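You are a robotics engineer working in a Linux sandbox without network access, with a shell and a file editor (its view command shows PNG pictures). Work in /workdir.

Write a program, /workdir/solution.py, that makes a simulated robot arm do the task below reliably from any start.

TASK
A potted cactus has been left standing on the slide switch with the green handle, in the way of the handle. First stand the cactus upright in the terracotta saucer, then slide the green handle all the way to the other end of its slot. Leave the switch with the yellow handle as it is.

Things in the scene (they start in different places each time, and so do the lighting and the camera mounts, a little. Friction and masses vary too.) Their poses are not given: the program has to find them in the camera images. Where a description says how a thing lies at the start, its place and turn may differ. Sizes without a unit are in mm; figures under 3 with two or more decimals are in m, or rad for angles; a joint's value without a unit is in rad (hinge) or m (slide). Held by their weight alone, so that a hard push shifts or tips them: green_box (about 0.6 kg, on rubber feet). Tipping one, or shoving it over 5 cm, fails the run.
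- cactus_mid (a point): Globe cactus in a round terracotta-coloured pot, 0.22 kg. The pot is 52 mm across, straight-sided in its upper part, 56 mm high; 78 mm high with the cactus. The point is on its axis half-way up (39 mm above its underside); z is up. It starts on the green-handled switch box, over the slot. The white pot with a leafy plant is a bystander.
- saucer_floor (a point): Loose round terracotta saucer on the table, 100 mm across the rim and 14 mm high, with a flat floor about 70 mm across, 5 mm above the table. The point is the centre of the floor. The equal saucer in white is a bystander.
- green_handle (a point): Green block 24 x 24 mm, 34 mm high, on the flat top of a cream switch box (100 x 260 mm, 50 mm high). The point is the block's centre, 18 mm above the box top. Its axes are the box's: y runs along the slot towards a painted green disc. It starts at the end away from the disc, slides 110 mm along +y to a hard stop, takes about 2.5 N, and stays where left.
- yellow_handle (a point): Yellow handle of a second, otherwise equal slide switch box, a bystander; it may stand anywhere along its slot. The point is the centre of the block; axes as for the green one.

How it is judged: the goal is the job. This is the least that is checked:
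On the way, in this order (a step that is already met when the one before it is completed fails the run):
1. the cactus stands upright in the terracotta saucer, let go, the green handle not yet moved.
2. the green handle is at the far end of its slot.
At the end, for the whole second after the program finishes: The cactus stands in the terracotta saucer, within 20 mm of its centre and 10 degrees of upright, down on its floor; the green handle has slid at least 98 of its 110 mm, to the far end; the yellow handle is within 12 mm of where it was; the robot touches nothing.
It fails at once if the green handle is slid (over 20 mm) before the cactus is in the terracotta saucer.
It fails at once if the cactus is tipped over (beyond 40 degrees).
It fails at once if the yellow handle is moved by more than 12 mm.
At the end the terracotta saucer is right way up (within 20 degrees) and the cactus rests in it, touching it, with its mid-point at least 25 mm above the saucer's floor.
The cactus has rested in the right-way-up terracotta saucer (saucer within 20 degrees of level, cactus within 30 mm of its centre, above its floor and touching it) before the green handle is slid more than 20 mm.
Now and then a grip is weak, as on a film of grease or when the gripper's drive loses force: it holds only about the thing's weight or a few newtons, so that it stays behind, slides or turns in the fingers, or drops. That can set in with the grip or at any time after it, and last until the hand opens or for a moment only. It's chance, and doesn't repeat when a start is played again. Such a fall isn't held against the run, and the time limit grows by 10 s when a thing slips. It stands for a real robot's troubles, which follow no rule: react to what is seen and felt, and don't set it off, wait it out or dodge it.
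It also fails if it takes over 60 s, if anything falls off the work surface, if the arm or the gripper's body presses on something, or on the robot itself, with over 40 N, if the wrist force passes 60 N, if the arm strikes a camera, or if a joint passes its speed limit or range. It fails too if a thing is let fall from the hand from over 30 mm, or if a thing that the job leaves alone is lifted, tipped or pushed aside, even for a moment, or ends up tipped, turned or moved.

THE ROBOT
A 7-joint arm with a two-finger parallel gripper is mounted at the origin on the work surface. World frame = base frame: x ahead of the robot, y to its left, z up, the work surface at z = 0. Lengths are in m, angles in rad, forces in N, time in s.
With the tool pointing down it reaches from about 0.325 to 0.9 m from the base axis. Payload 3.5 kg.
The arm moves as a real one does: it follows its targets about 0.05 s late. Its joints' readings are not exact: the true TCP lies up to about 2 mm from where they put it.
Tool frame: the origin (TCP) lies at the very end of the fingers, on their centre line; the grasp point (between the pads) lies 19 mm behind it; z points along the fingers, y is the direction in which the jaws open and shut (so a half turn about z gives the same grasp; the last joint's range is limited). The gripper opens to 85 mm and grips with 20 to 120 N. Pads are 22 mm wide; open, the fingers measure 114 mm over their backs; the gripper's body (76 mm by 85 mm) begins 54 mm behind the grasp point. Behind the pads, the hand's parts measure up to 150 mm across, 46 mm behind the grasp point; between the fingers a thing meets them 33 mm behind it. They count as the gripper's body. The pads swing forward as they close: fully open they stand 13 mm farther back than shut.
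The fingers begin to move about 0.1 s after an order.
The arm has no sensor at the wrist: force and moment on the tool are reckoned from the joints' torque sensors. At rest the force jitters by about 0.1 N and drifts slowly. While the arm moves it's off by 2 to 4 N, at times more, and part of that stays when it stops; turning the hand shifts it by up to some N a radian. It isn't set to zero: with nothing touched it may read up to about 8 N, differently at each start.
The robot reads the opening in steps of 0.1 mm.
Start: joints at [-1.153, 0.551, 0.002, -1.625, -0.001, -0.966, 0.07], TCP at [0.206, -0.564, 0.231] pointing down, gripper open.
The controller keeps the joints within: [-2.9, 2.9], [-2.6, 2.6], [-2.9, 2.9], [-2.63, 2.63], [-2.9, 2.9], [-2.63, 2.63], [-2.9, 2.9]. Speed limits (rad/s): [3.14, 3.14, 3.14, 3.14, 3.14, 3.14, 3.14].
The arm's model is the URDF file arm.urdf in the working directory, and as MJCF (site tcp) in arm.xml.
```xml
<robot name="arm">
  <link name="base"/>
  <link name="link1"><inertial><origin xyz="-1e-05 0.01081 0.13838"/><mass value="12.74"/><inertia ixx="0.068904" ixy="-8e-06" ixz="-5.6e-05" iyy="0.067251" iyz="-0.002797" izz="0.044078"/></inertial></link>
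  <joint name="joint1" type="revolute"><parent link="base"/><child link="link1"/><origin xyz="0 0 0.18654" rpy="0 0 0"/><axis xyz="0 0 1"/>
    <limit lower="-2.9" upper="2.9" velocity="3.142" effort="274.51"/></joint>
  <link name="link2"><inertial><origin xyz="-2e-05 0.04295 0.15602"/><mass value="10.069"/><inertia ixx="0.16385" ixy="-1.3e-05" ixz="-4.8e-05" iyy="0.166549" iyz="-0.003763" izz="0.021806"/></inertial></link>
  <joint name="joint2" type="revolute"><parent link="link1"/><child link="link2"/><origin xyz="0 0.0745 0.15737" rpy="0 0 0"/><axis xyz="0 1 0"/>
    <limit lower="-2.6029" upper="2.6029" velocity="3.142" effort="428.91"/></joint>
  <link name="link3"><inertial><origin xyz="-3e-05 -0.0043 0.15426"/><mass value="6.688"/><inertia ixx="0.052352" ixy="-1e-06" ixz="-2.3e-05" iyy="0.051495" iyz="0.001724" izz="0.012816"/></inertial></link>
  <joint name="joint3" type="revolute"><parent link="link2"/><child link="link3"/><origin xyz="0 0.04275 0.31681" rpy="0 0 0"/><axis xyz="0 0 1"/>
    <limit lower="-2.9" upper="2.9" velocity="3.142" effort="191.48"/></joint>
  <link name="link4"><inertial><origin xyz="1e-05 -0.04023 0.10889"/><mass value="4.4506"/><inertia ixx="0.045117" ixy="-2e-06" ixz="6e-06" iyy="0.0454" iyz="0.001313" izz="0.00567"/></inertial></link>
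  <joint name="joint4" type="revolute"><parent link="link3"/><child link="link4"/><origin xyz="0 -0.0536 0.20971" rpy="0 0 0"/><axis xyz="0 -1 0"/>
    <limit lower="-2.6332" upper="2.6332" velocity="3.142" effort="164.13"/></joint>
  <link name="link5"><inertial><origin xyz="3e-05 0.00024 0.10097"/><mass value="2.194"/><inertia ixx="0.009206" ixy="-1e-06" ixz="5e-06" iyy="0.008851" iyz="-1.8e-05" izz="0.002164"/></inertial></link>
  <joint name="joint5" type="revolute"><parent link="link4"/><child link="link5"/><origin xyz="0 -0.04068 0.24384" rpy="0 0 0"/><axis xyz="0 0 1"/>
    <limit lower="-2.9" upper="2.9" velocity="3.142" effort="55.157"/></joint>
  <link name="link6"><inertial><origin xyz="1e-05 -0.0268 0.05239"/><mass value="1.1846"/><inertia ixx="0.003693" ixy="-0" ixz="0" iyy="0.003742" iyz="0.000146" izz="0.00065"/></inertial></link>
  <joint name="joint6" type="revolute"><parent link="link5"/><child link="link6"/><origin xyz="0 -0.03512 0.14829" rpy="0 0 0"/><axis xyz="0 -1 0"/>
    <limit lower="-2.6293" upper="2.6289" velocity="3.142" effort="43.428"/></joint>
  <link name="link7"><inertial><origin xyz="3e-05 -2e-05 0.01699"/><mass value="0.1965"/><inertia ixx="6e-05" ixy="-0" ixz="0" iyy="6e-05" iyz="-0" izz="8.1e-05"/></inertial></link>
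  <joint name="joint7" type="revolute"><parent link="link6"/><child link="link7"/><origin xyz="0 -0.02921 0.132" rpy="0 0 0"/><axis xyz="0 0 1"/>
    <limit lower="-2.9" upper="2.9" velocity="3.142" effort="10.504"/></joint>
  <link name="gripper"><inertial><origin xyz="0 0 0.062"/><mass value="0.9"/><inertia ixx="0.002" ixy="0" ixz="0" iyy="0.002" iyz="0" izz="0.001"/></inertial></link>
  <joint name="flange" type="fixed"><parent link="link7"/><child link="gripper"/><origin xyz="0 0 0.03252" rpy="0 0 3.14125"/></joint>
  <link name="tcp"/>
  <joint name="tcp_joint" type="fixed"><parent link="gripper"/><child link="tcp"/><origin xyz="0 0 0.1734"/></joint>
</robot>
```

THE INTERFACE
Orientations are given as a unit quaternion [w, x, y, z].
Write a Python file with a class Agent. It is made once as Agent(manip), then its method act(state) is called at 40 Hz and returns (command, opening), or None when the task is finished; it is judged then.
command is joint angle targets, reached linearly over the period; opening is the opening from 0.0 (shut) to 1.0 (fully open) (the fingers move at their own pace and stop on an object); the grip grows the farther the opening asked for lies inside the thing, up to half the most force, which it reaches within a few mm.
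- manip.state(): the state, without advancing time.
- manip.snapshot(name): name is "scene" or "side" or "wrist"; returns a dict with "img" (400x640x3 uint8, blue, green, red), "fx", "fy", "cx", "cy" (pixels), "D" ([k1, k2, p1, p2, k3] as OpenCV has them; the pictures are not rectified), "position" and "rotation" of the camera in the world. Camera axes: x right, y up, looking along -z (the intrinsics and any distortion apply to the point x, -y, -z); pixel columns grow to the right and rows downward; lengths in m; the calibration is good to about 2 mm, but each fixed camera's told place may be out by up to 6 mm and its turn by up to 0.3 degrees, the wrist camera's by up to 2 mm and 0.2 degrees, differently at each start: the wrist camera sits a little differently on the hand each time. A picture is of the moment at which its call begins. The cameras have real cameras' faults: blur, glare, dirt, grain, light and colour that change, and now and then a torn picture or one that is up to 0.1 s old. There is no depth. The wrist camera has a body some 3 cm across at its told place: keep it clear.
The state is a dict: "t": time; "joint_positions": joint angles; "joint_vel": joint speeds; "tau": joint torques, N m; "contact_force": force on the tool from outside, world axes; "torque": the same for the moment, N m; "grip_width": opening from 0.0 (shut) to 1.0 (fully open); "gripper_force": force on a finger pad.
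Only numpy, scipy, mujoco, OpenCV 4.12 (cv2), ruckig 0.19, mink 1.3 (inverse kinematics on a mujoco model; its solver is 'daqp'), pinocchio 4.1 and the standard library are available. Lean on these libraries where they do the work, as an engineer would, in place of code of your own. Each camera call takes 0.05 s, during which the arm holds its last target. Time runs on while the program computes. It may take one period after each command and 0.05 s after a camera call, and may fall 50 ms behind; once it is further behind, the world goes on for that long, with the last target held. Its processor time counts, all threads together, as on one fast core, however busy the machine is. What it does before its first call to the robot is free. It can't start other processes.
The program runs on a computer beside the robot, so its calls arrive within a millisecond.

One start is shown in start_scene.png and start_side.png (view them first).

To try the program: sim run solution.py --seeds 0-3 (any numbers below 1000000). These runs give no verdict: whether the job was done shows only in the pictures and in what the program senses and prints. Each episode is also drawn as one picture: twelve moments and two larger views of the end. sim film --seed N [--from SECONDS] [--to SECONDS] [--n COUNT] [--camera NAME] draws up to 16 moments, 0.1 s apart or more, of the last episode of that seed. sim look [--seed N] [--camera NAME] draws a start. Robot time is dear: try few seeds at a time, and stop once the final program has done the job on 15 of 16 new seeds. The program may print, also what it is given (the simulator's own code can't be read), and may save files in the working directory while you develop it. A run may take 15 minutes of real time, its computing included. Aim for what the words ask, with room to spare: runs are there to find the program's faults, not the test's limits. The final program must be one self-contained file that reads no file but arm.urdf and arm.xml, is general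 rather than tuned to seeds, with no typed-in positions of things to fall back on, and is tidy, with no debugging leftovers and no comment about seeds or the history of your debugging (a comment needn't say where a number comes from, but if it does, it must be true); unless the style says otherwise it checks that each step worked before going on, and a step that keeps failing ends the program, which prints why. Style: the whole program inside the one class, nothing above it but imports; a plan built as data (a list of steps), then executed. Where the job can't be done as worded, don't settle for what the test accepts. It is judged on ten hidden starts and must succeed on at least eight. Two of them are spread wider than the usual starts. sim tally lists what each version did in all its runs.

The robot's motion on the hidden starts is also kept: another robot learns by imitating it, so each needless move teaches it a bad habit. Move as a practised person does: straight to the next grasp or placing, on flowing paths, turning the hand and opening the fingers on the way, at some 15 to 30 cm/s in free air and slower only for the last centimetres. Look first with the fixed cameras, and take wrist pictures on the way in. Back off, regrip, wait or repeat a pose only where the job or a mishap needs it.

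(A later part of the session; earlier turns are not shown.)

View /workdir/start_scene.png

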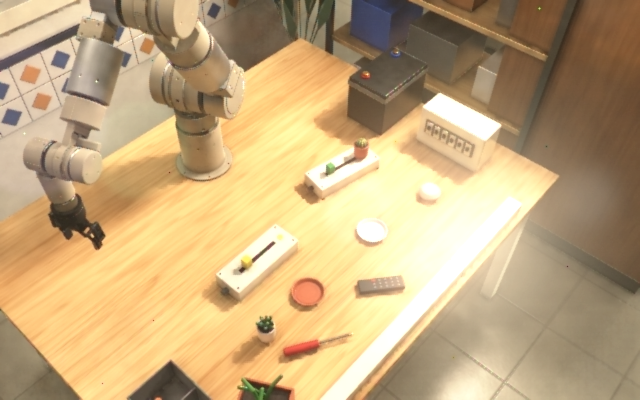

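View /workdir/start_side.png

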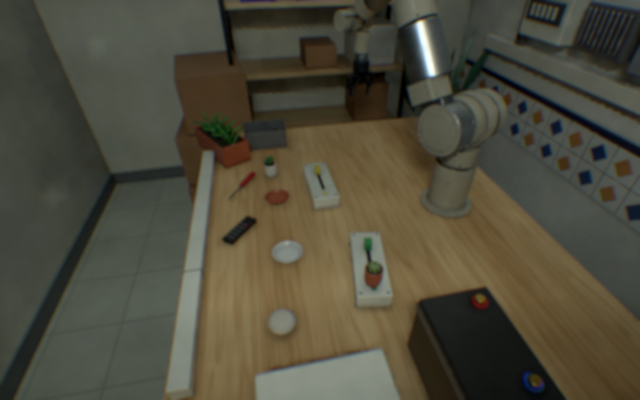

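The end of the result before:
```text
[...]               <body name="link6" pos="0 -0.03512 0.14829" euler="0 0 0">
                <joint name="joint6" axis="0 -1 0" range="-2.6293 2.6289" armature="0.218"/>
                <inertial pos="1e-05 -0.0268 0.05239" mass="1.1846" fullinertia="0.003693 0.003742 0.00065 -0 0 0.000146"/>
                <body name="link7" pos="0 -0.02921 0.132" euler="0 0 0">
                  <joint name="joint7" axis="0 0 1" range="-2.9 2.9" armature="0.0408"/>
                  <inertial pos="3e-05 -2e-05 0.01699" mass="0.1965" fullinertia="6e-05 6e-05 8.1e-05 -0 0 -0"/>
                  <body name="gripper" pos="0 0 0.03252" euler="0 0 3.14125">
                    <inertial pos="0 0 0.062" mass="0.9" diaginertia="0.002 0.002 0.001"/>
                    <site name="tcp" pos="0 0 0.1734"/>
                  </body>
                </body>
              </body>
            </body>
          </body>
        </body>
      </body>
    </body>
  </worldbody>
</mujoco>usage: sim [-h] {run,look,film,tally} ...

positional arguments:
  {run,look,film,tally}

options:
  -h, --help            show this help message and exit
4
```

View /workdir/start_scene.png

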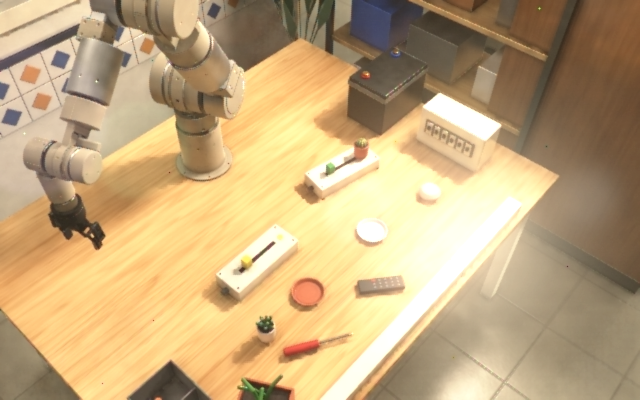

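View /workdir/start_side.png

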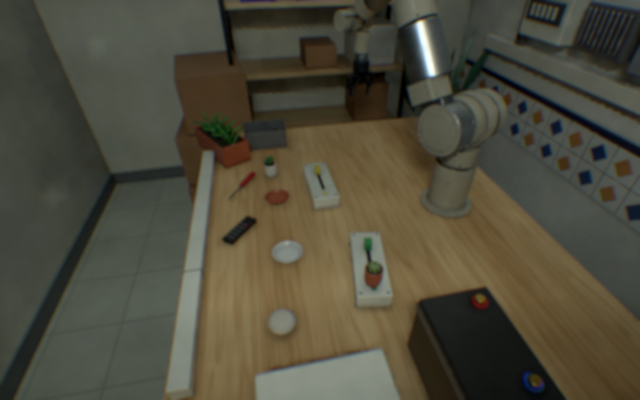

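```bash
cd /workdir; for c in run look film tally; do sim $c --help; done; ls pics; python -c "import cv2,sys;print(sys.version)"; pip list 2>/dev/null
```

```text
usage: sim run [-h] [--seeds SEEDS] [--film] program

positional arguments:
  program

options:
  -h, --help     show this help message and exit
  --seeds SEEDS
  --film
usage: sim look [-h] [--seed SEED] [--camera CAMERA]

options:
  -h, --help       show this help message and exit
  --seed SEED
  --camera CAMERA
usage: sim film [-h] [--seed SEED] [--from START] [--to STOP] [--n N]
                [--camera CAMERA]

options:
  -h, --help       show this help message and exit
  --seed SEED
  --from START
  --to STOP
  --n N
  --camera CAMERA
usage: sim tally [-h] [program]

positional arguments:
  program

options:
  -h, --help  show this help message and exit
3.13.15 (main, Aug  5 2026, 12:25:43) [GCC 15.3.0]
```

```bash
cd /workdir; mkdir -p data; cat > cap.py <<'E'
import pickle, os, numpy as np
class Agent:
    def __init__(s, m): s.m=m
    def act(s, st):
        d={'st':st}
        for n in ('scene','side','wrist'):
            d[n]=[s.m.snapshot(n) for _ in range(2)]
        k=len(os.listdir('/workdir/data'))
        pickle.dump(d,open(f'/workdir/data/s{k}_{os.getpid()}.pkl','wb'))
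        np.set_printoptions(precision=4,suppress=True)
        print(k,st)
        for n in ('scene','side','wrist'): print(n,{a:b for a,b in d[n][0].items() if a!='img'})
        return None
E
time sim run cap.py --seeds 0-1; ls data pics
```

```text
seed 0: ran (1.6 s)
  peaks (forces smoothed over 0.04 s; joint_speed as a share of its limit): {'wrist_N': 0.17, 'joint_speed': 0.0}
  printed:
    1 {'t': 0.0, 'joint_positions': array([-1.1532,  0.5514,  0.0033, -1.63  ,  0.0001, -0.9656,  0.0703]), 'joint_vel': array([-0.0042, -0.0006, -0.0029, -0.0002,  0.0004,  0.0029,  0.0002]), 'tau': array([ -1.5836, -71.4068,  -7.2534,  18.2163,  -1.9321,   0.1479,
             0.0834]), 'contact_force': array([ 2.0804,  1.6209, -2.5634]), 'torque': array([ 0.2609, -0.2331,  0.0635]), 'gripper_force': 0.0, 'grip_width': 0.9997072599531617}
    scene {'fx': 605.5, 'fy': 605.5, 'cx': 315.6, 'cy': 208.2, 'D': array([0.0188, 0.    , 0.    , 0.    , 0.    ]), 'position': array([ 1.2816, -0.8806,  1.553 ]), 'rotation': array([0.8828, 0.3191, 0.1165, 0.3243])}
    side {'fx': 335.14285714285717, 'fy': 335.14285714285717, 'cx': 330.92857142857144, 'cy': 207.21428571428572, 'D': array([-0.0305,  0.    ,  0.    ,  0.    ,  0.    ]), 'position': array([0.6876, 0.913 , 0.791 ]), 'rotation': array([0.0815, 0.0487, 0.4324, 0.8967])}
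    wrist {'fx': 224.26666666666665, 'fy': 239.9, 'cx': 307.56666666666666, 'cy': 193.96666666666667, 'D': array([0., 0., 0., 0., 0.]), 'position': array([ 0.2409, -0.6253,  0.372 ]), 'rotation': array([-0.1724,  0.0252, -0.1465,  0.9737])}
seed 1: ran (1.6 s)
  peaks (forces smoothed over 0.04 s; joint_speed as a share of its limit): {'wrist_N': 0.17, 'joint_speed': 0.0}
  printed:
    0 {'t': 0.0, 'joint_positions': array([-1.1532,  0.5514,  0.0033, -1.63  ,  0.0001, -0.9656,  0.0703]), 'joint_vel': array([-0.0039,  0.0001,  0.0006,  0.0014,  0.0006,  0.0015,  0.0008]), 'tau': array([  0.9387, -70.32  ,  -5.2409,  16.1412,  -0.9049,  -0.572 ,
            -0.0375]), 'contact_force': array([-0.4155, -3.2404, -0.7067]), 'torque': array([-0.0224,  0.0052, -0.0487]), 'gripper_force': 0.0, 'grip_width': 0.9997072599531617}
    scene {'fx': 605.5, 'fy': 605.5, 'cx': 315.6, 'cy': 208.2, 'D': array([0.0188, 0.    , 0.    , 0.    , 0.    ]), 'position': array([ 1.2848, -0.9043,  1.5162]), 'rotation': array([0.8809, 0.3286, 0.1164, 0.3203])}
    side {'fx': 335.14285714285717, 'fy': 335.14285714285717, 'cx': 330.92857142857144, 'cy': 207.21428571428572, 'D': array([-0.0305,  0.    ,  0.    ,  0.    ,  0.    ]), 'position': array([0.6868, 0.9277, 0.8065]), 'rotation': array([0.1029, 0.0395, 0.4301, 0.896 ])}
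    wrist {'fx': 224.26666666666665, 'fy': 239.9, 'cx': 307.56666666666666, 'cy': 193.96666666666667, 'D': array([0., 0., 0., 0., 0.]), 'position': array([ 0.2409, -0.6253,  0.372 ]), 'rotation': array([-0.1724,  0.0252, -0.1465,  0.9737])}
2 run
data:
s0_938.pkl
s1_939.pkl

pics:

real	0m5.509s
user	0m0.038s
sys	0m0.000s
```

```bash
cd /workdir; rm data/*; cat > cap.py <<'E'
import pickle, os, numpy as np
class Agent:
    def __init__(s, m): s.m=m
    def act(s, st):
        d={'st':st}
        for n in ('scene','side','wrist'):
            d[n]=[s.m.snapshot(n) for _ in range(2)]
        k=os.urandom(4).hex()
        pickle.dump(d,open(f'/workdir/data/{k}.pkl','wb'))
        print('ID',k)
        return None
E
cat > ren.py <<'E'
import sys,re,os
seed=None
for l in sys.stdin:
    m=re.match(r'seed (\d+)',l)
    if m: seed=m[1]
    m=re.search(r'ID (\w+)',l)
    if m: os.rename(f'data/{m[1]}.pkl',f'data/{sys.argv[1]}{seed}.pkl')
    else: print(l,end='')
E
sim run cap.py --seeds 0-23 | python ren.py s | tail -1
cat > mont.py <<'E'
import pickle,cv2,numpy as np,sys
cam=sys.argv[1]; seeds=range(int(sys.argv[2]),int(sys.argv[3]))
ims=[]
for s in seeds:
    im=pickle.load(open(f'data/s{s}.pkl','rb'))[cam][0]['img'].copy()
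    cv2.putText(im,str(s),(5,25),0,0.8,(0,0,255),2); ims.append(im)
cv2.imwrite(f'm_{cam}.png',np.vstack([np.hstack(ims[i:i+3]) for i in range(0,len(ims),3)]))
E
python mont.py scene 0 12; python mont.py side 0 12; python mont.py wrist 0 3
```

View /workdir/m_scene.png

View /workdir/m_side.png

View /workdir/m_wrist.png

```text
24 run
```

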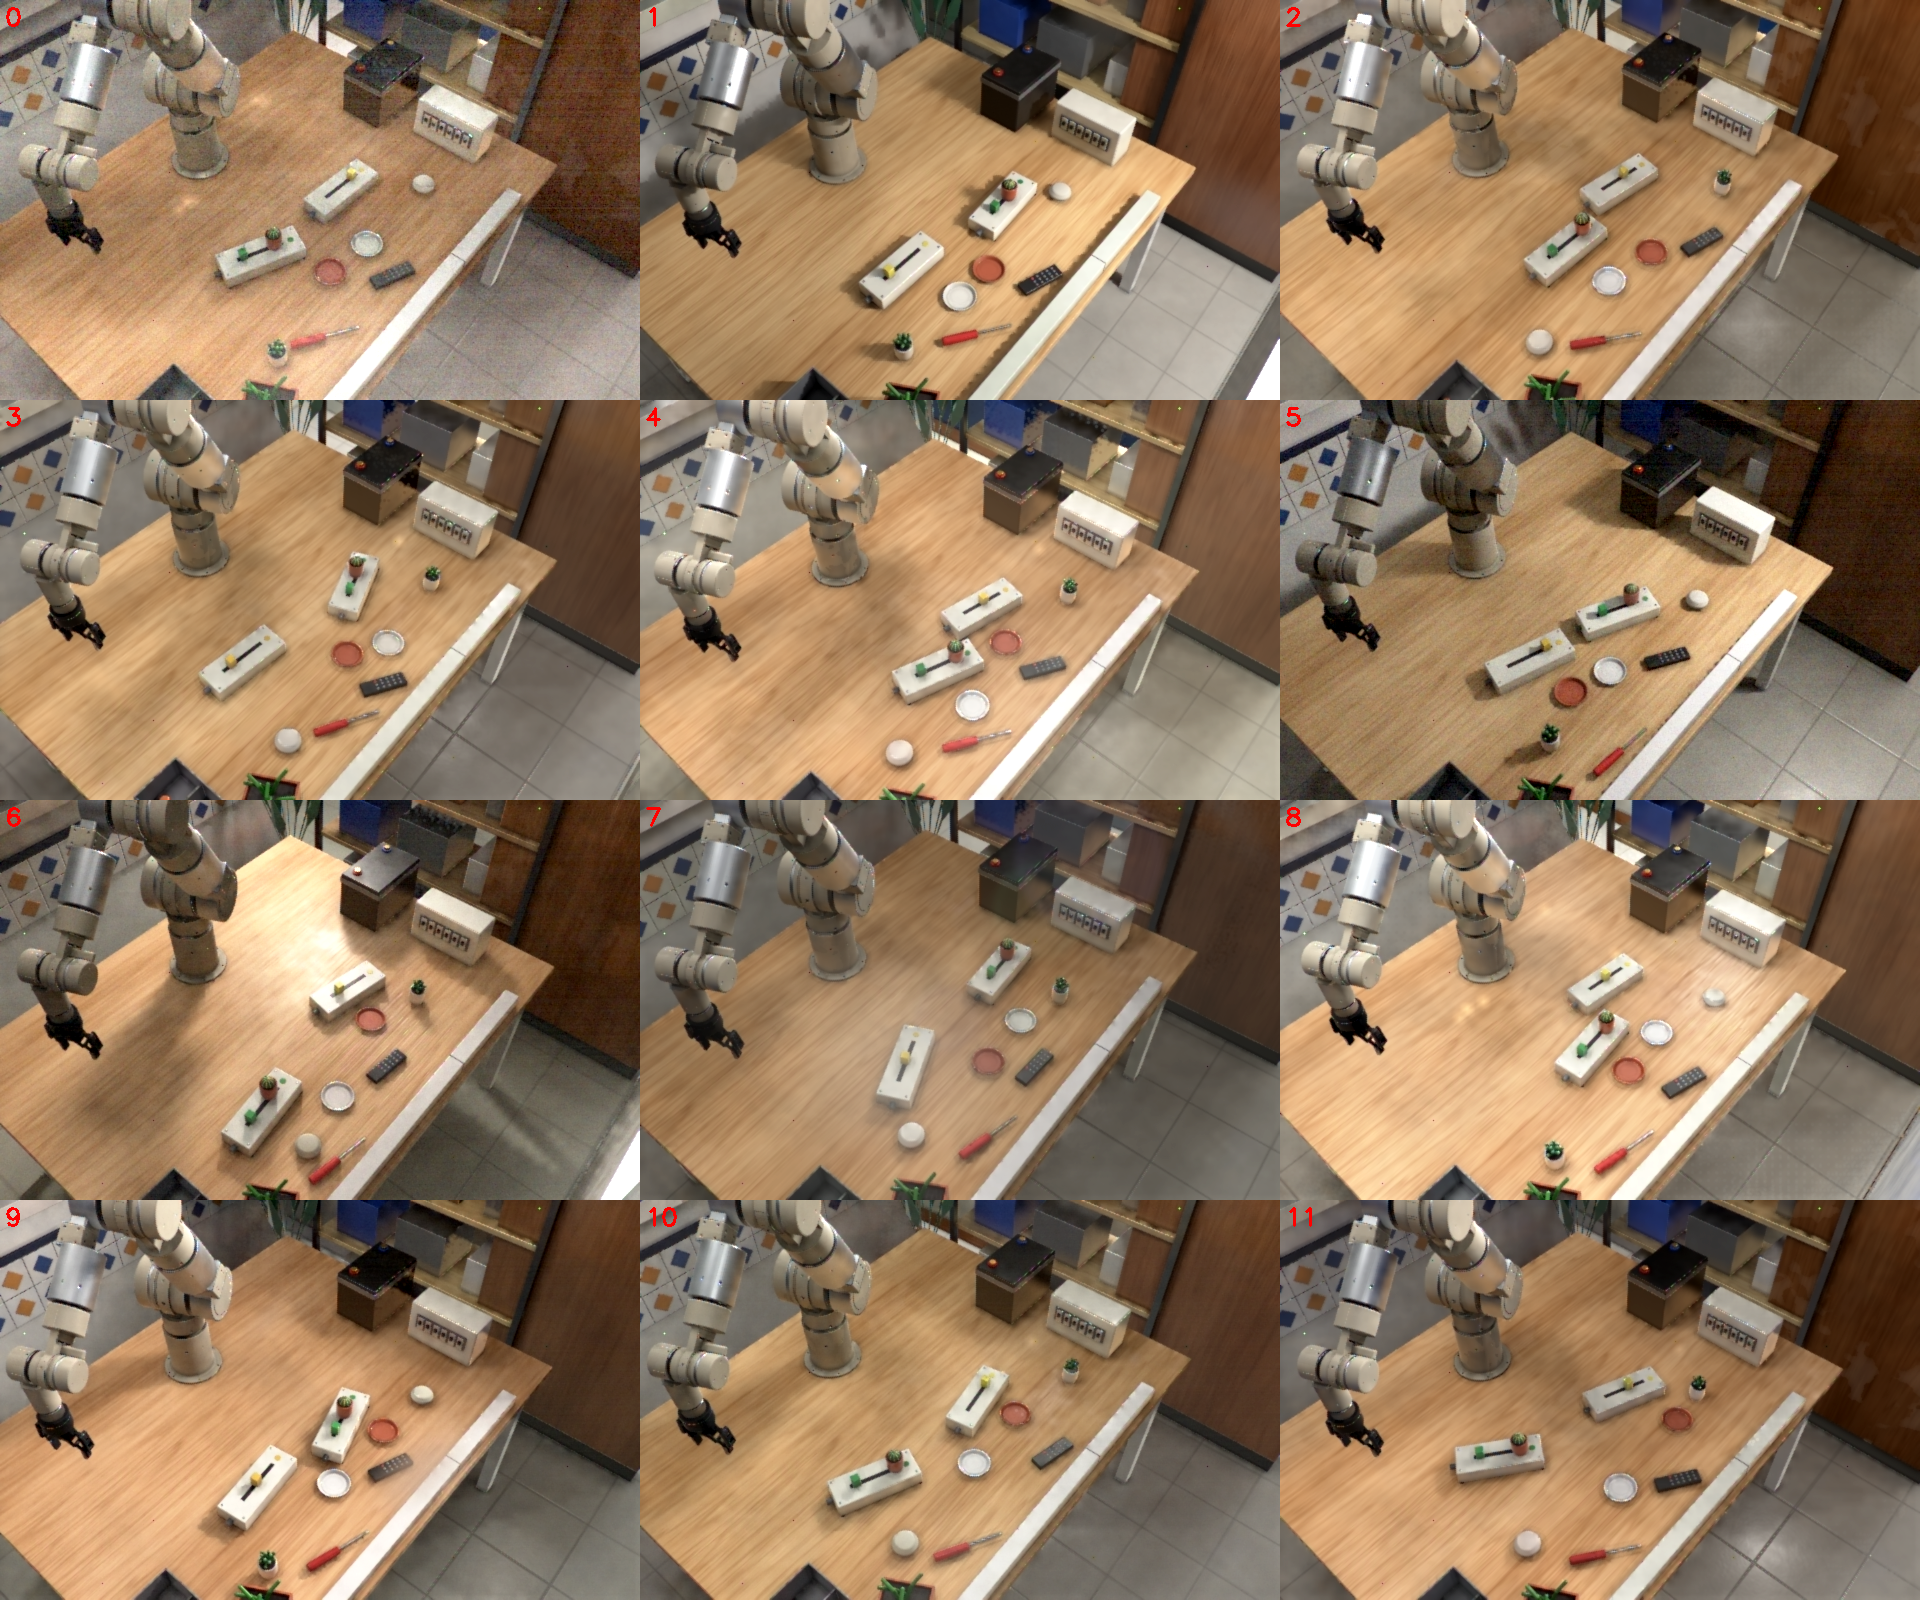

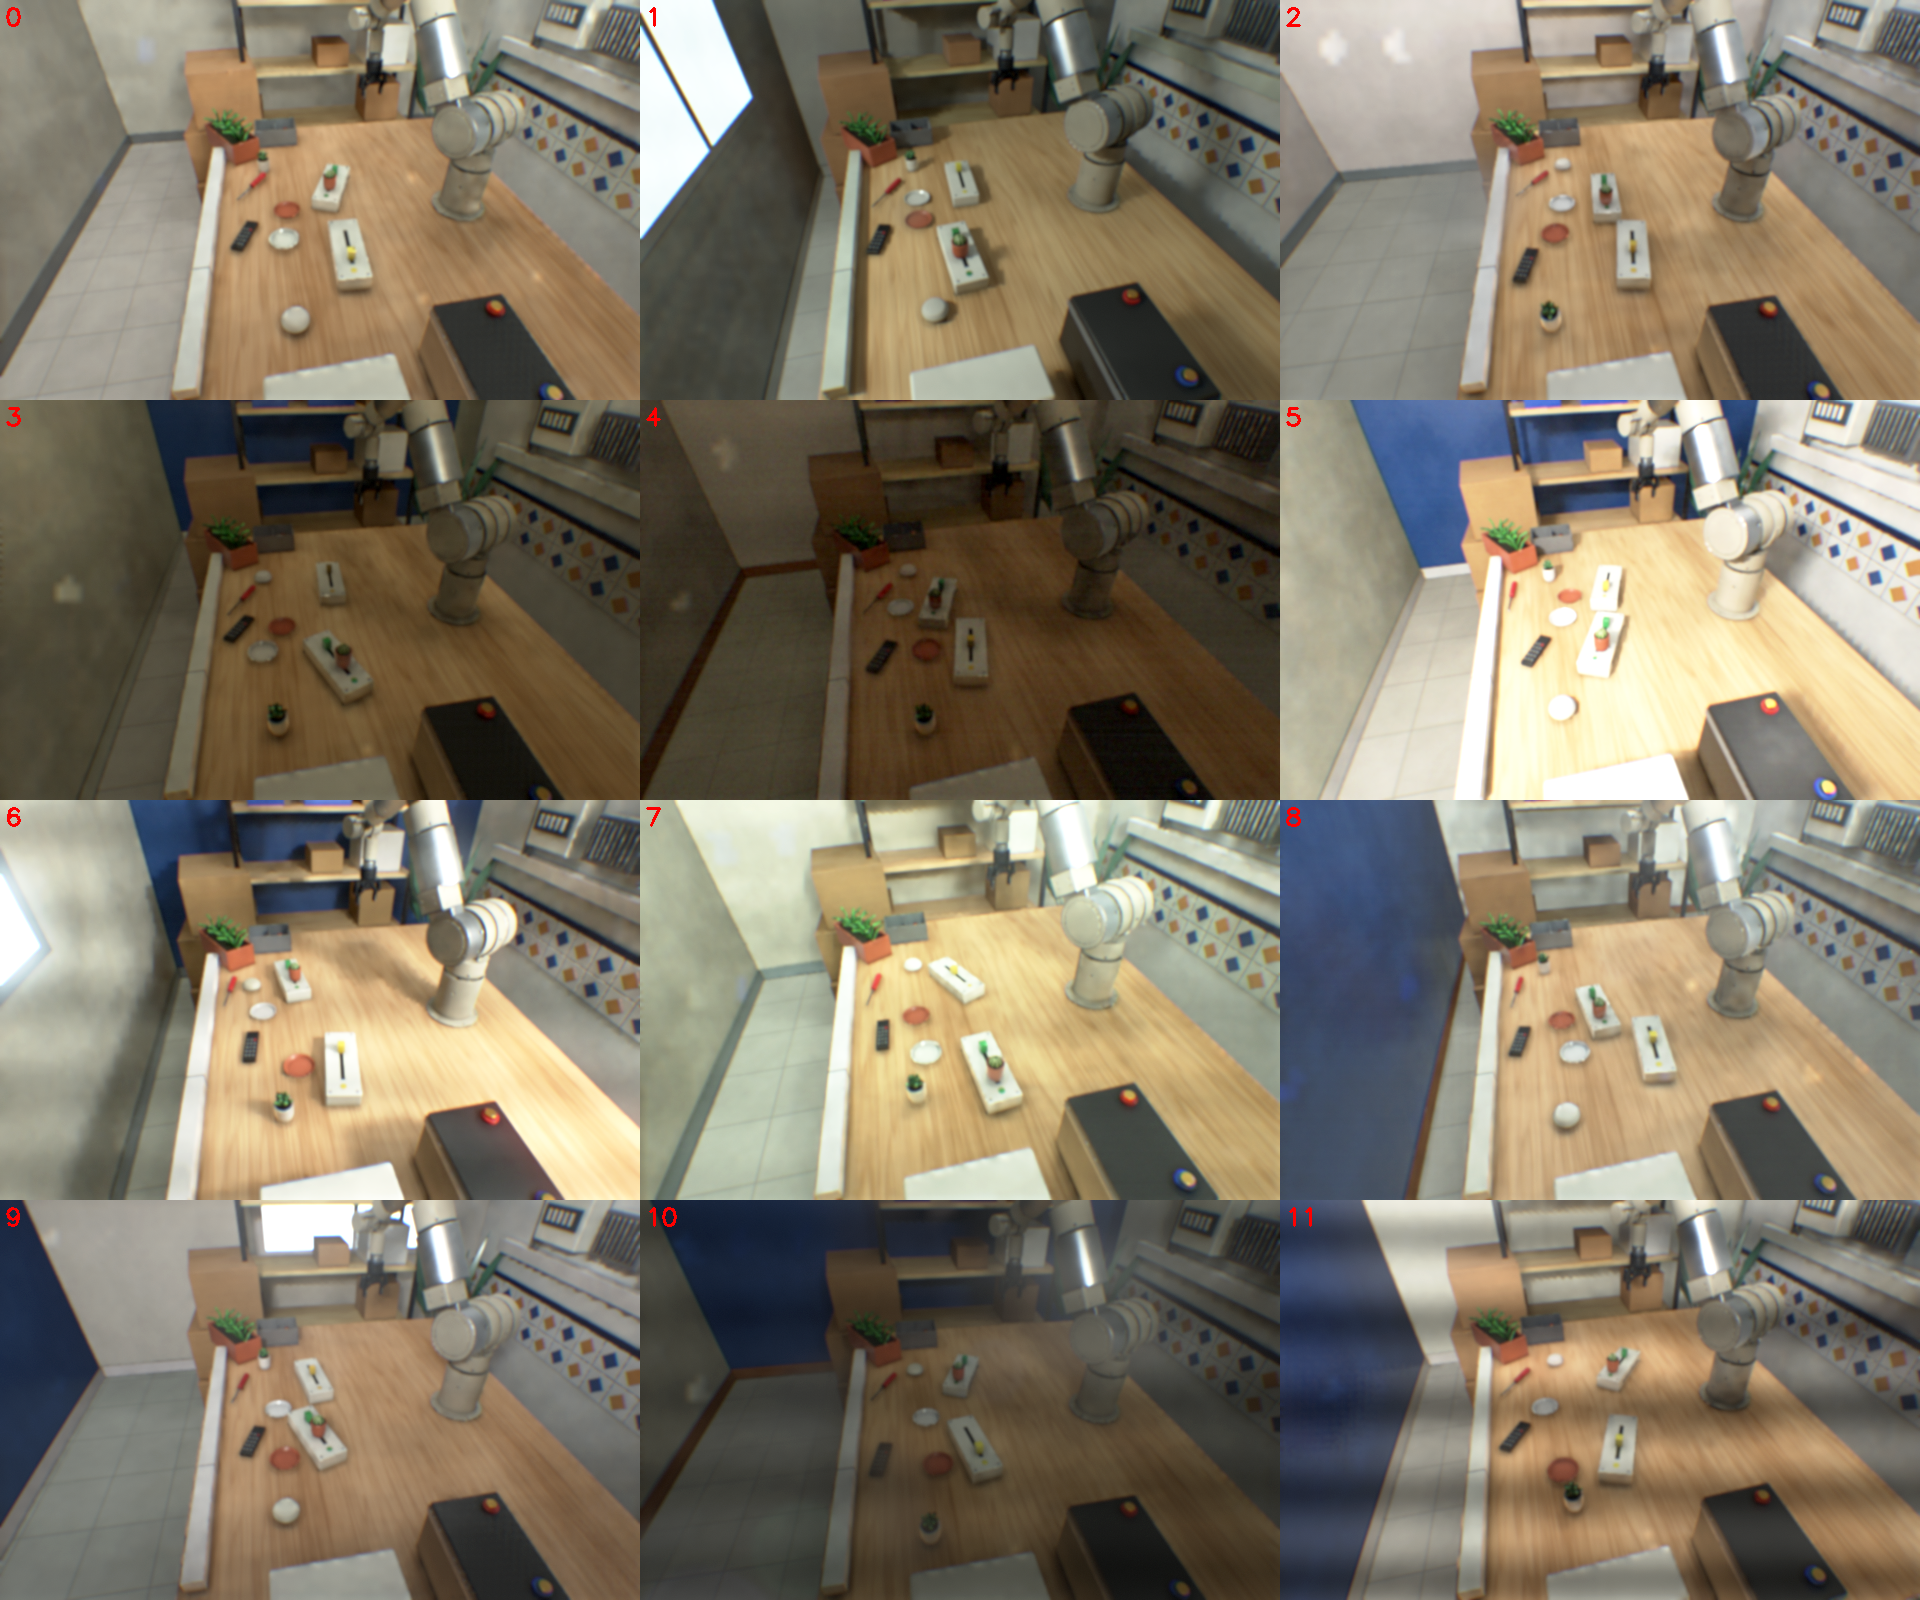

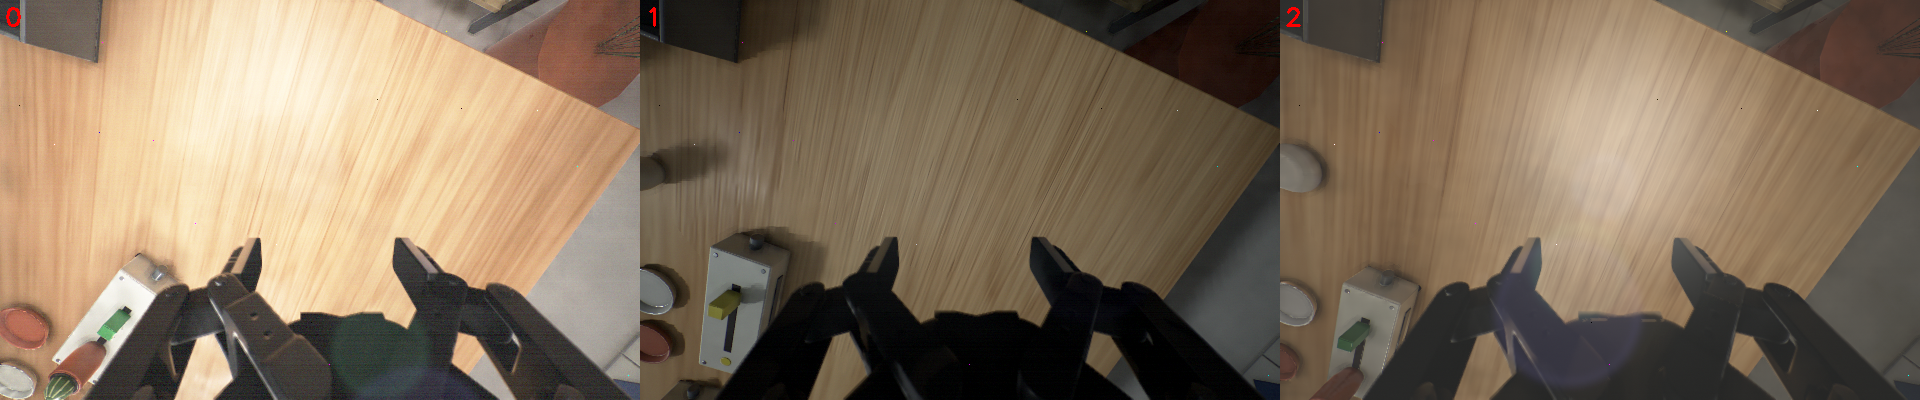

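```bash
cd /workdir; cat > lib.py <<'E'
import pickle,cv2,numpy as np
from scipy.spatial.transform import Rotation as Ro
def load(s,p='s'): return pickle.load(open(f'data/{p}{s}.pkl','rb'))
def Rm(c): return Ro.from_quat(c['rotation'],scalar_first=True).as_matrix()@np.diag([1,-1,-1])
def proj(c,P):
    p=(np.asarray(P)-c['position'])@Rm(c); x=p[...,:2]/p[...,2:]
    x=x*(1+c['D'][0]*(x**2).sum(-1,keepdims=True))
    return x*[c['fx'],c['fy']]+[c['cx'],c['cy']]
def top(c,z,x0=.2,x1=1.0,y0=-.55,y1=.55,r=.002):
    X,Y=np.meshgrid(np.arange(x0,x1,r),np.arange(y0,y1,r),indexing='ij')
    uv=proj(c,np.dstack([X,Y,X*0+z])).astype('f4')
    return cv2.remap(c['img'],uv,None,cv2.INTER_CUBIC)
def mont(ims,n,f):
    while len(ims)%n: ims.append(ims[0]*0)
    cv2.imwrite(f,np.vstack([np.hstack(ims[i:i+n]) for i in range(0,len(ims),n)]))
E
python -c "
from lib import *
mont([top(load(s)['scene'][0],.05) for s in range(12,24)],3,'a.png')
mont([cv2.resize(load(s)['scene'][0]['img'][140:340,200:420],None,fx=4,fy=4,interpolation=cv2.INTER_CUBIC) for s in (0,1,7,9)],2,'b.png')
import mujoco
m=mujoco.MjModel.from_xml_path('arm.xml');d=mujoco.MjData(m)
np.set_printoptions(precision=4,suppress=True)
for s in range(4):
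  D=load(s);d.qpos[:]=D['st']['joint_positions'];mujoco.mj_forward(m,d);R=d.site_xmat[0].reshape(3,3);c=D['wrist'][0]
  print(d.site_xpos[0],R.T@(c['position']-d.site_xpos[0]));print(R.T@Rm(c))
print(R)
"
```

View /workdir/a.png

View /workdir/b.png

```text
[ 0.2055 -0.5605  0.2294] [ 0.0722 -0.0112 -0.143 ]
[[-0.0002 -0.9574 -0.2888]
 [ 1.     -0.0001 -0.0002]
 [ 0.0002 -0.2888  0.9574]]
[ 0.2055 -0.5605  0.2294] [ 0.0722 -0.0112 -0.143 ]
[[-0.0002 -0.9574 -0.2888]
 [ 1.     -0.0001 -0.0002]
 [ 0.0002 -0.2888  0.9574]]
[ 0.2055 -0.5605  0.2294] [ 0.0722 -0.0112 -0.143 ]
[[-0.0002 -0.9574 -0.2888]
 [ 1.     -0.0001 -0.0002]
 [ 0.0002 -0.2888  0.9574]]
[ 0.2055 -0.5605  0.2294] [ 0.0722 -0.0112 -0.143 ]
[[-0.0002 -0.9574 -0.2888]
 [ 1.     -0.0001 -0.0002]
 [ 0.0002 -0.2888  0.9574]]
[[ 0.3433 -0.9392 -0.0006]
 [-0.9392 -0.3433  0.0056]
 [-0.0055 -0.0014 -1.    ]]
```

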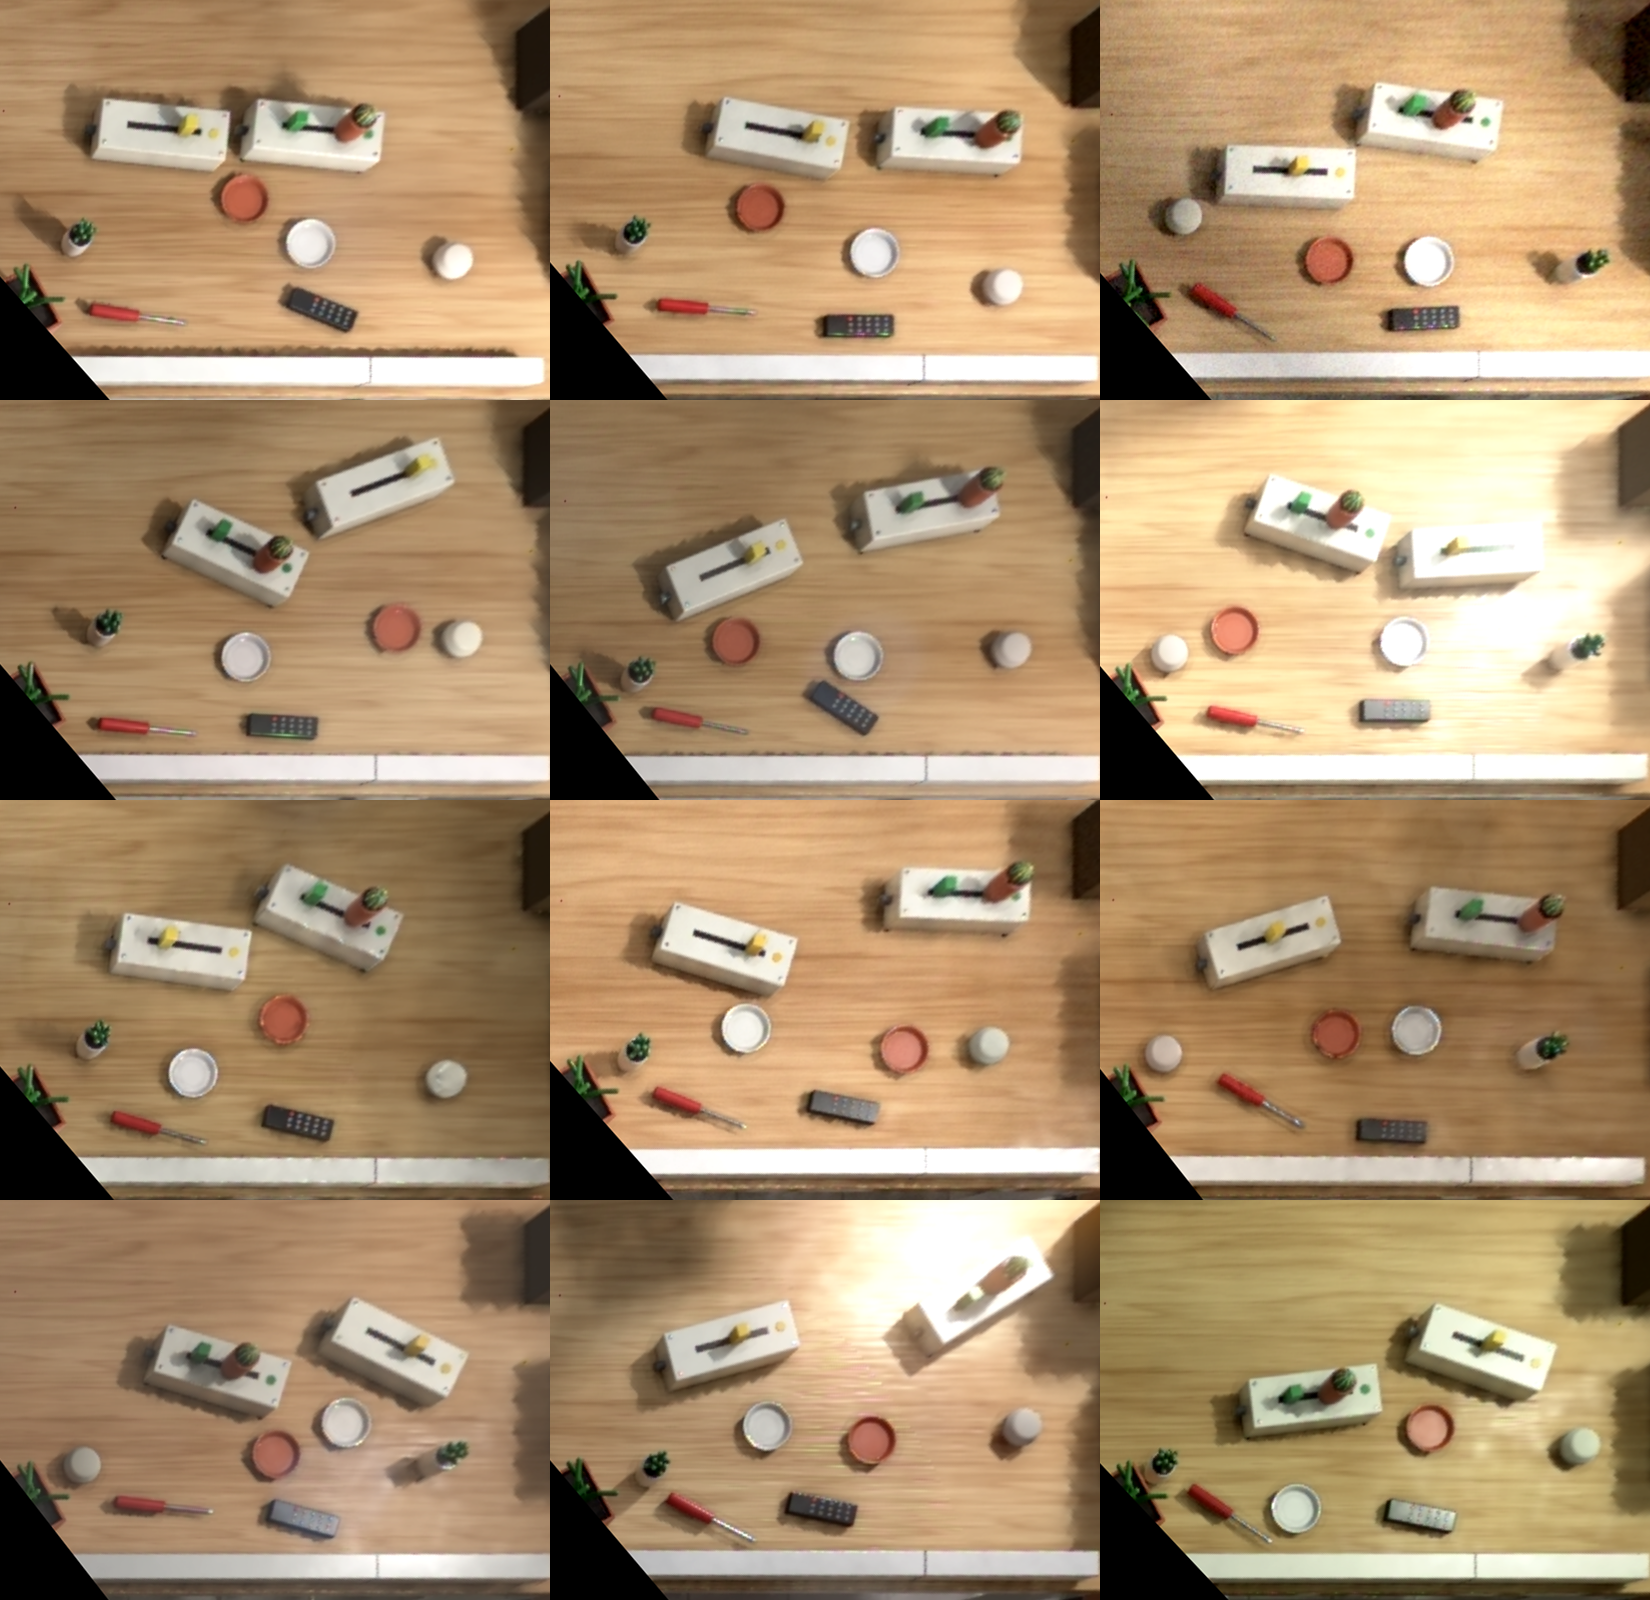

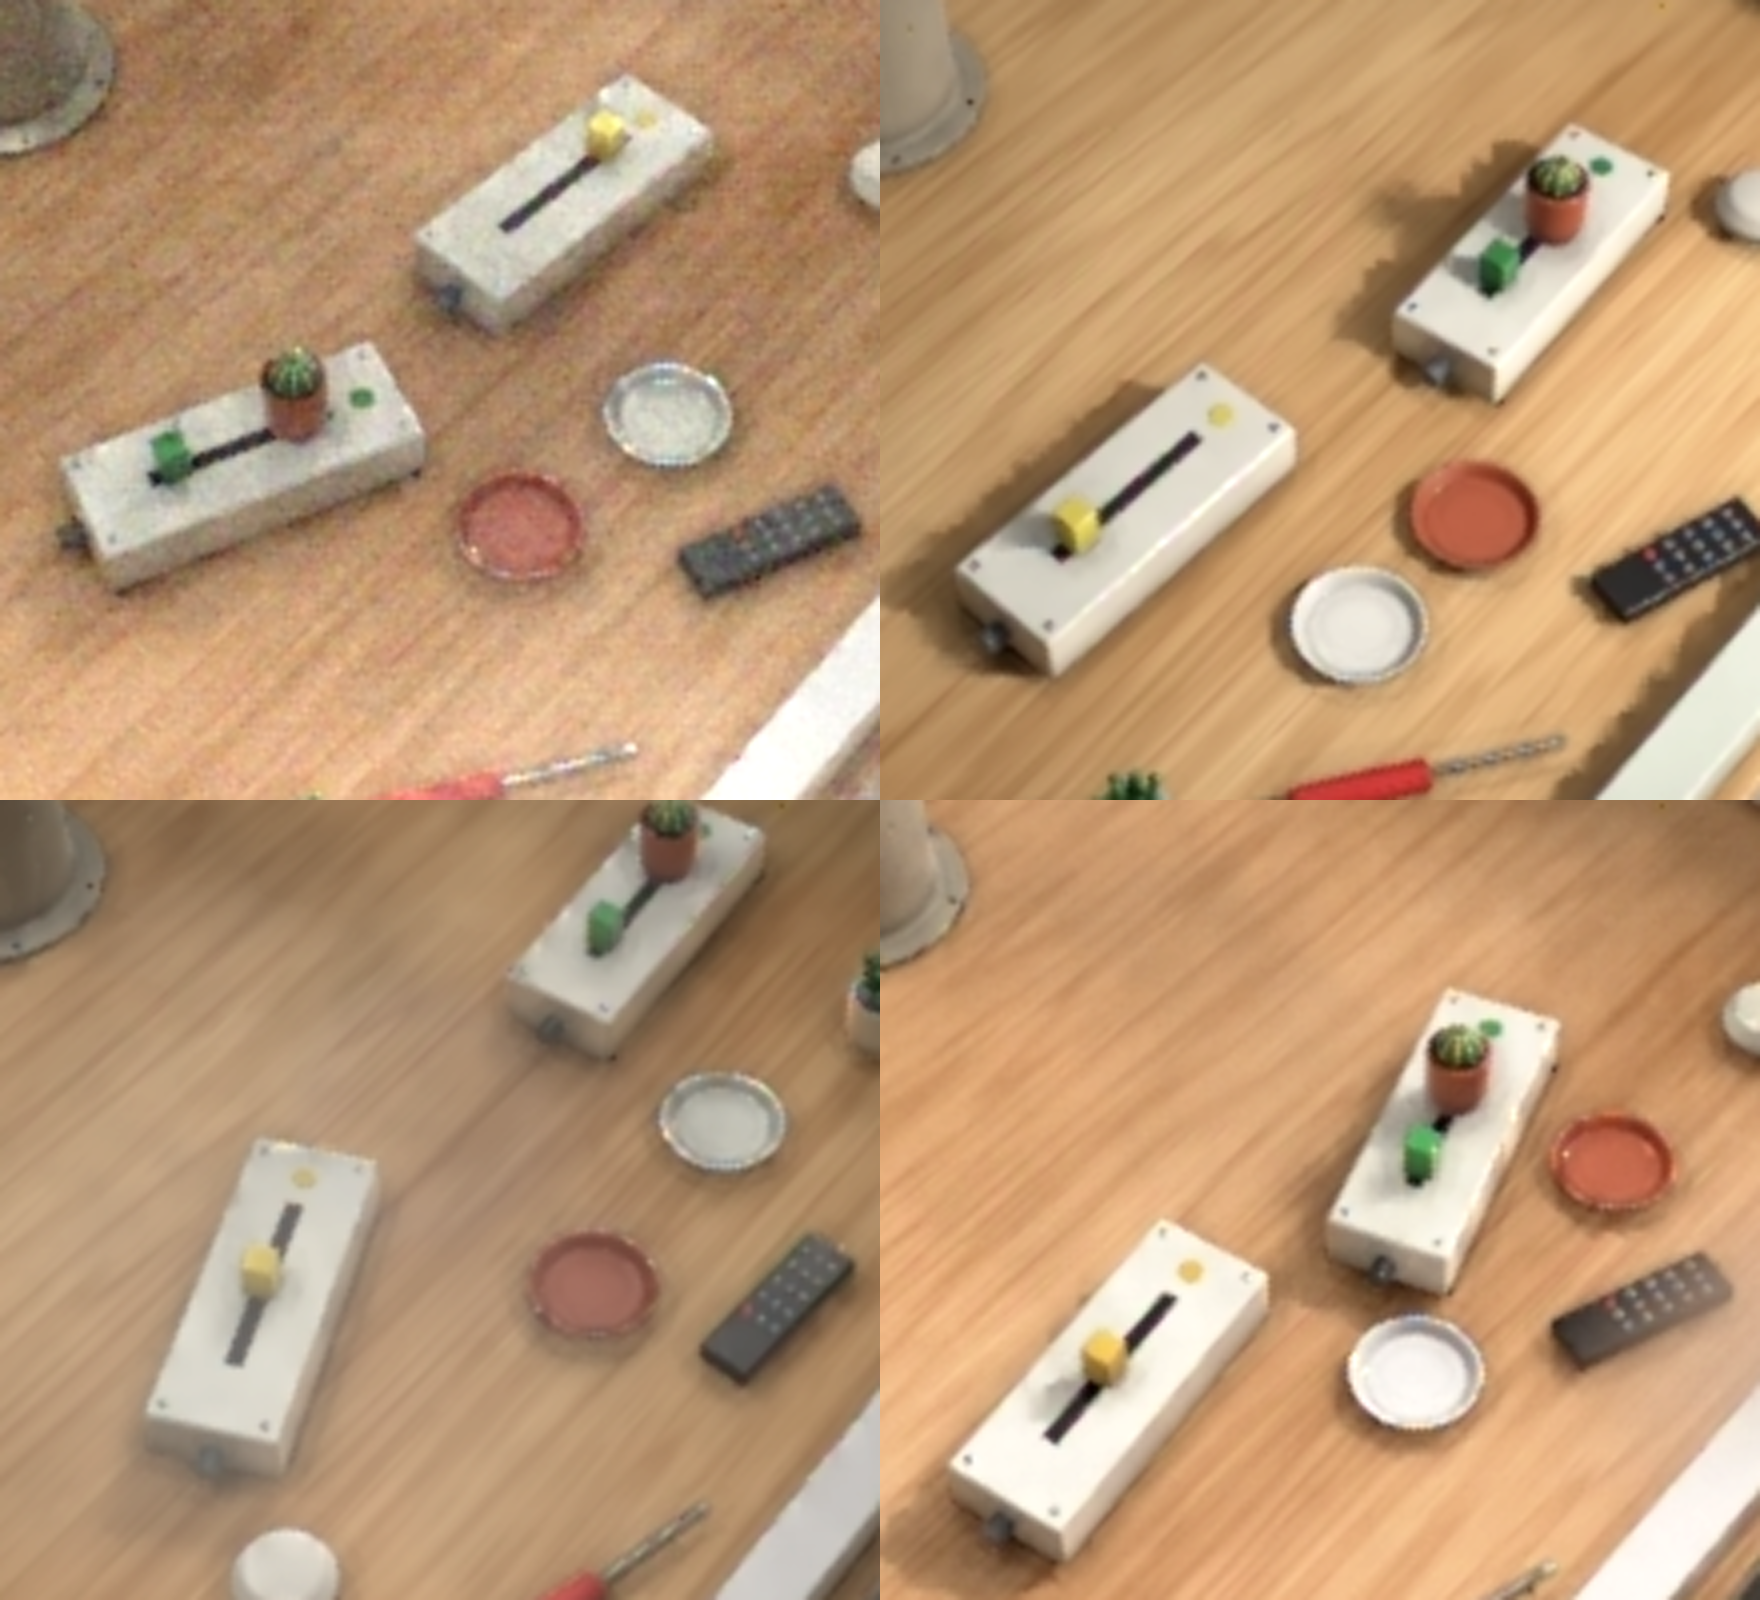

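```bash
cd /workdir; cat > coarse.py <<'E'
from lib import *
import time
from scipy import ndimage as ni
cv2.setNumThreads(1)
G=.004; X0,Y0=.12,-.66; NX,NY=220,330
def view(c):
    K=np.array([[c['fx'],0,c['cx']],[0,c['fy'],c['cy']],[0,0,1]])
    im=cv2.undistort(c['img'],K,c['D']) if c['D'].any() else c['img']
    R=Rm(c).T; P=K@np.c_[R,-R@c['position']]
    b,g,r=cv2.split(cv2.GaussianBlur(im.astype('f4'),(0,0),.7)+6)
    return dict(P=P,red=(r-g)/(r+g),pale=(b-r)/(b+r),lum=np.log(b+g+r),im=im)
def over(v,f,z):
    H=v['P']@np.array([[0,G,X0],[G,0,Y0],[0,0,z],[0,0,1]])
    return cv2.warpPerspective(v[f],H,(NY,NX),flags=cv2.INTER_LINEAR|cv2.WARP_INVERSE_MAP,borderMode=cv2.BORDER_REPLICATE)
def blob(m,r_in,r_out,scale):
    s=cv2.GaussianBlur(m,(0,0),1.0); c=cv2.GaussianBlur(m,(0,0),r_in/G/1.5)
    d=[np.tanh((c-np.roll(s,np.rint(np.array([np.cos(a),np.sin(a)])*r_out/G).astype(int),(0,1)))/scale) for a in np.arange(12)*np.pi/6]
    return np.mean(d,0)-.5*np.std(d,0)
def at(m,p): return ni.map_coordinates(m,[(p[...,0]-X0)/G,(p[...,1]-Y0)/G],order=0,mode='nearest')
def peaks(m,n):
    i,j=np.nonzero(m==cv2.dilate(m,np.ones((9,9)))); k=np.argsort(-m[i,j])[:n]
    return np.c_[X0+G*i[k],Y0+G*j[k]],m[i,j][k]
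def find(vs):
    pot=sum(blob(over(v,'red',.058),.014,.04,.15) for v in vs)/2
    han=sum(blob(-over(v,'red',.07),.010,.028,.15) for v in vs)/2
    pale=[cv2.GaussianBlur(over(v,'pale',.045),(0,0),1) for v in vs]
    C,s=peaks(pot,8)
    yaw=np.arange(90)*np.pi/45; d=np.arange(.05,.135,.008)
    ey=np.c_[-np.sin(yaw),np.cos(yaw)][None,:,None]; ex=ey[...,::-1]*[1,-1]
    Hn=C[:,None,None]-d[:,None]*ey
    B=Hn+.055*ey
    pin=np.array([(sx*.034,y) for sx in(-1,1) for y in np.linspace(-.11,.11,6)]+[(x,sy*.112) for sy in(-1,1) for x in(-.03,0,.03)])
    pout=np.array([(sx*.08,y) for sx in(-1,1) for y in np.linspace(-.11,.11,6)]+[(x,sy*.16) for sy in(-1,1) for x in(-.03,0,.03)])
    w=lambda p:B[...,None,:]+p[:,:1]*ex[...,None,:]+p[:,1:]*ey[...,None,:]
    box=sum(np.tanh((at(m,w(pin))-at(m,w(pout)))/.12).mean(-1) for m in pale)/2
    hs=at(han,Hn)
    T=s[:,None,None]+hs+1.5*box
    i,j,k=np.unravel_index(T.argmax(),T.shape)
    info=(s[i],hs[i,j,k],box[i,j,k],T.max(),np.sort(T.max((1,2)))[-2])
    sm=0
    for v in vs:
        m=cv2.GaussianBlur(over(v,'red',.01),(0,0),1); ds=[]
        for a in np.arange(16)*np.pi/8:
            u=np.array([np.cos(a),np.sin(a)])/G
            ds.append(np.tanh((np.roll(m,np.rint(u*.038).astype(int),(0,1))-np.roll(m,np.rint(u*.062).astype(int),(0,1)))/.1))
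        sm=sm+(np.mean(ds,0)-.5*np.std(ds,0))/2
    S,ss=peaks(sm,2)
    return C[i],B[i,j,k],(yaw[j]+np.pi)%(2*np.pi)-np.pi,S[0],info,ss
if __name__=='__main__':
  np.set_printoptions(precision=3,suppress=True,linewidth=200)
  for s in range(24):
    D=load(s);t=time.time();vs=[view(D[n][0]) for n in('scene','side')]
    c,b,y,S,info,ss=find(vs);print(s,c,b,round(np.degrees(y)),S,np.array(info),ss,round(time.time()-t,3))
E
python coarse.py
```

```text
0 [ 0.476 -0.132] [ 0.459 -0.171] -24 [ 0.652 -0.064] [0.679 0.632 0.825 2.549 1.647] [0.704 0.236] 0.095
1 [0.576 0.22 ] [0.576 0.193] 0 [ 0.684 -0.02 ] [0.897 0.851 0.951 3.176 1.425] [0.808 0.332] 0.065
2 [ 0.52  -0.048] [ 0.516 -0.107] -4 [0.72  0.052] [0.694 0.697 0.907 2.751 0.877] [0.843 0.254] 0.058
3 [0.496 0.252] [0.508 0.219] 20 [ 0.664 -0.004] [0.739 0.799 0.91  2.904 1.713] [0.871 0.252] 0.057
4 [ 0.588 -0.072] [ 0.571 -0.12 ] -20 [0.648 0.108] [0.709 0.613 0.917 2.697 1.362] [0.758 0.318] 0.061
5 [0.556 0.16 ] [0.539 0.112] -20 [ 0.62  -0.196] [0.784 0.74  0.685 2.552 1.124] [0.866 0.333] 0.06
6 [ 0.58  -0.256] [ 0.587 -0.29 ] 12 [0.62  0.188] [0.7   0.777 0.795 2.668 0.893] [0.765 0.436] 0.062
7 [0.488 0.344] [0.492 0.293] 4 [ 0.676 -0.024] [0.68  0.629 0.901 2.66  0.835] [0.701 0.25 ] 0.07
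8 [0.544 0.004] [ 0.548 -0.047] 4 [ 0.68 -0.04] [0.646 0.534 0.86  2.47  0.999] [0.764 0.366] 0.076
9 [0.576 0.136] [0.581 0.118] 16 [0.692 0.192] [0.833 0.789 0.872 2.93  1.131] [0.763 0.36 ] 0.079
10 [ 0.516 -0.216] [ 0.492 -0.27 ] -24 [0.652 0.208] [0.67  0.68  0.853 2.629 0.904] [0.759 0.247] 0.079
11 [ 0.408 -0.224] [ 0.37  -0.269] -40 [0.676 0.224] [0.684 0.641 0.806 2.534 0.878] [0.797 0.26 ] 0.075
12 [0.456 0.14 ] [0.452 0.089] -4 [ 0.576 -0.04 ] [0.875 0.827 0.789 2.885 1.222] [0.853 0.26 ] 0.078
13 [0.472 0.316] [0.468 0.265] -4 [ 0.596 -0.116] [0.896 0.849 0.934 3.145 1.45 ] [0.857 0.225] 0.076
14 [0.444 0.124] [0.441 0.113] -16 [ 0.708 -0.076] [0.788 0.527 0.818 2.542 0.747] [0.831 0.29 ] 0.074
15 [ 0.52  -0.032] [ 0.5  -0.07] -28 [0.636 0.272] [0.634 0.602 0.796 2.43  0.632] [0.878 0.428] 0.058
16 [0.392 0.28 ] [0.406 0.214] 12 [ 0.664 -0.164] [0.762 0.791 0.862 2.846 1.077] [0.818 0.242] 0.059
17 [ 0.436 -0.08 ] [ 0.429 -0.106] -16 [ 0.64  -0.268] [0.69  0.435 0.798 2.322 0.775] [0.799 0.259] 0.06
18 [0.428 0.156] [0.414 0.124] -24 [0.616 0.044] [0.777 0.774 0.849 2.826 0.961] [0.862 0.338] 0.059
19 [0.396 0.336] [0.396 0.277] 0 [0.688 0.184] [0.649 0.584 0.823 2.467 1.606] [0.693 0.256] 0.058
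20 [0.444 0.308] [0.434 0.234] -8 [ 0.648 -0.056] [0.788 0.808 0.913 2.965 0.909] [0.879 0.266] 0.063
21 [ 0.536 -0.096] [ 0.532 -0.106] -20 [0.692 0.024] [0.628 0.469 0.838 2.355 1.563] [0.738 0.225] 0.057
22 [0.368 0.328] [0.378 0.312] 32 [0.668 0.112] [0.664 0.364 0.723 2.112 1.464] [0.828 0.296] 0.058
23 [ 0.592 -0.104] [ 0.594 -0.131] 4 [0.64  0.128] [0.779 0.575 0.878 2.671 1.347] [0.792 0.289] 0.063
```

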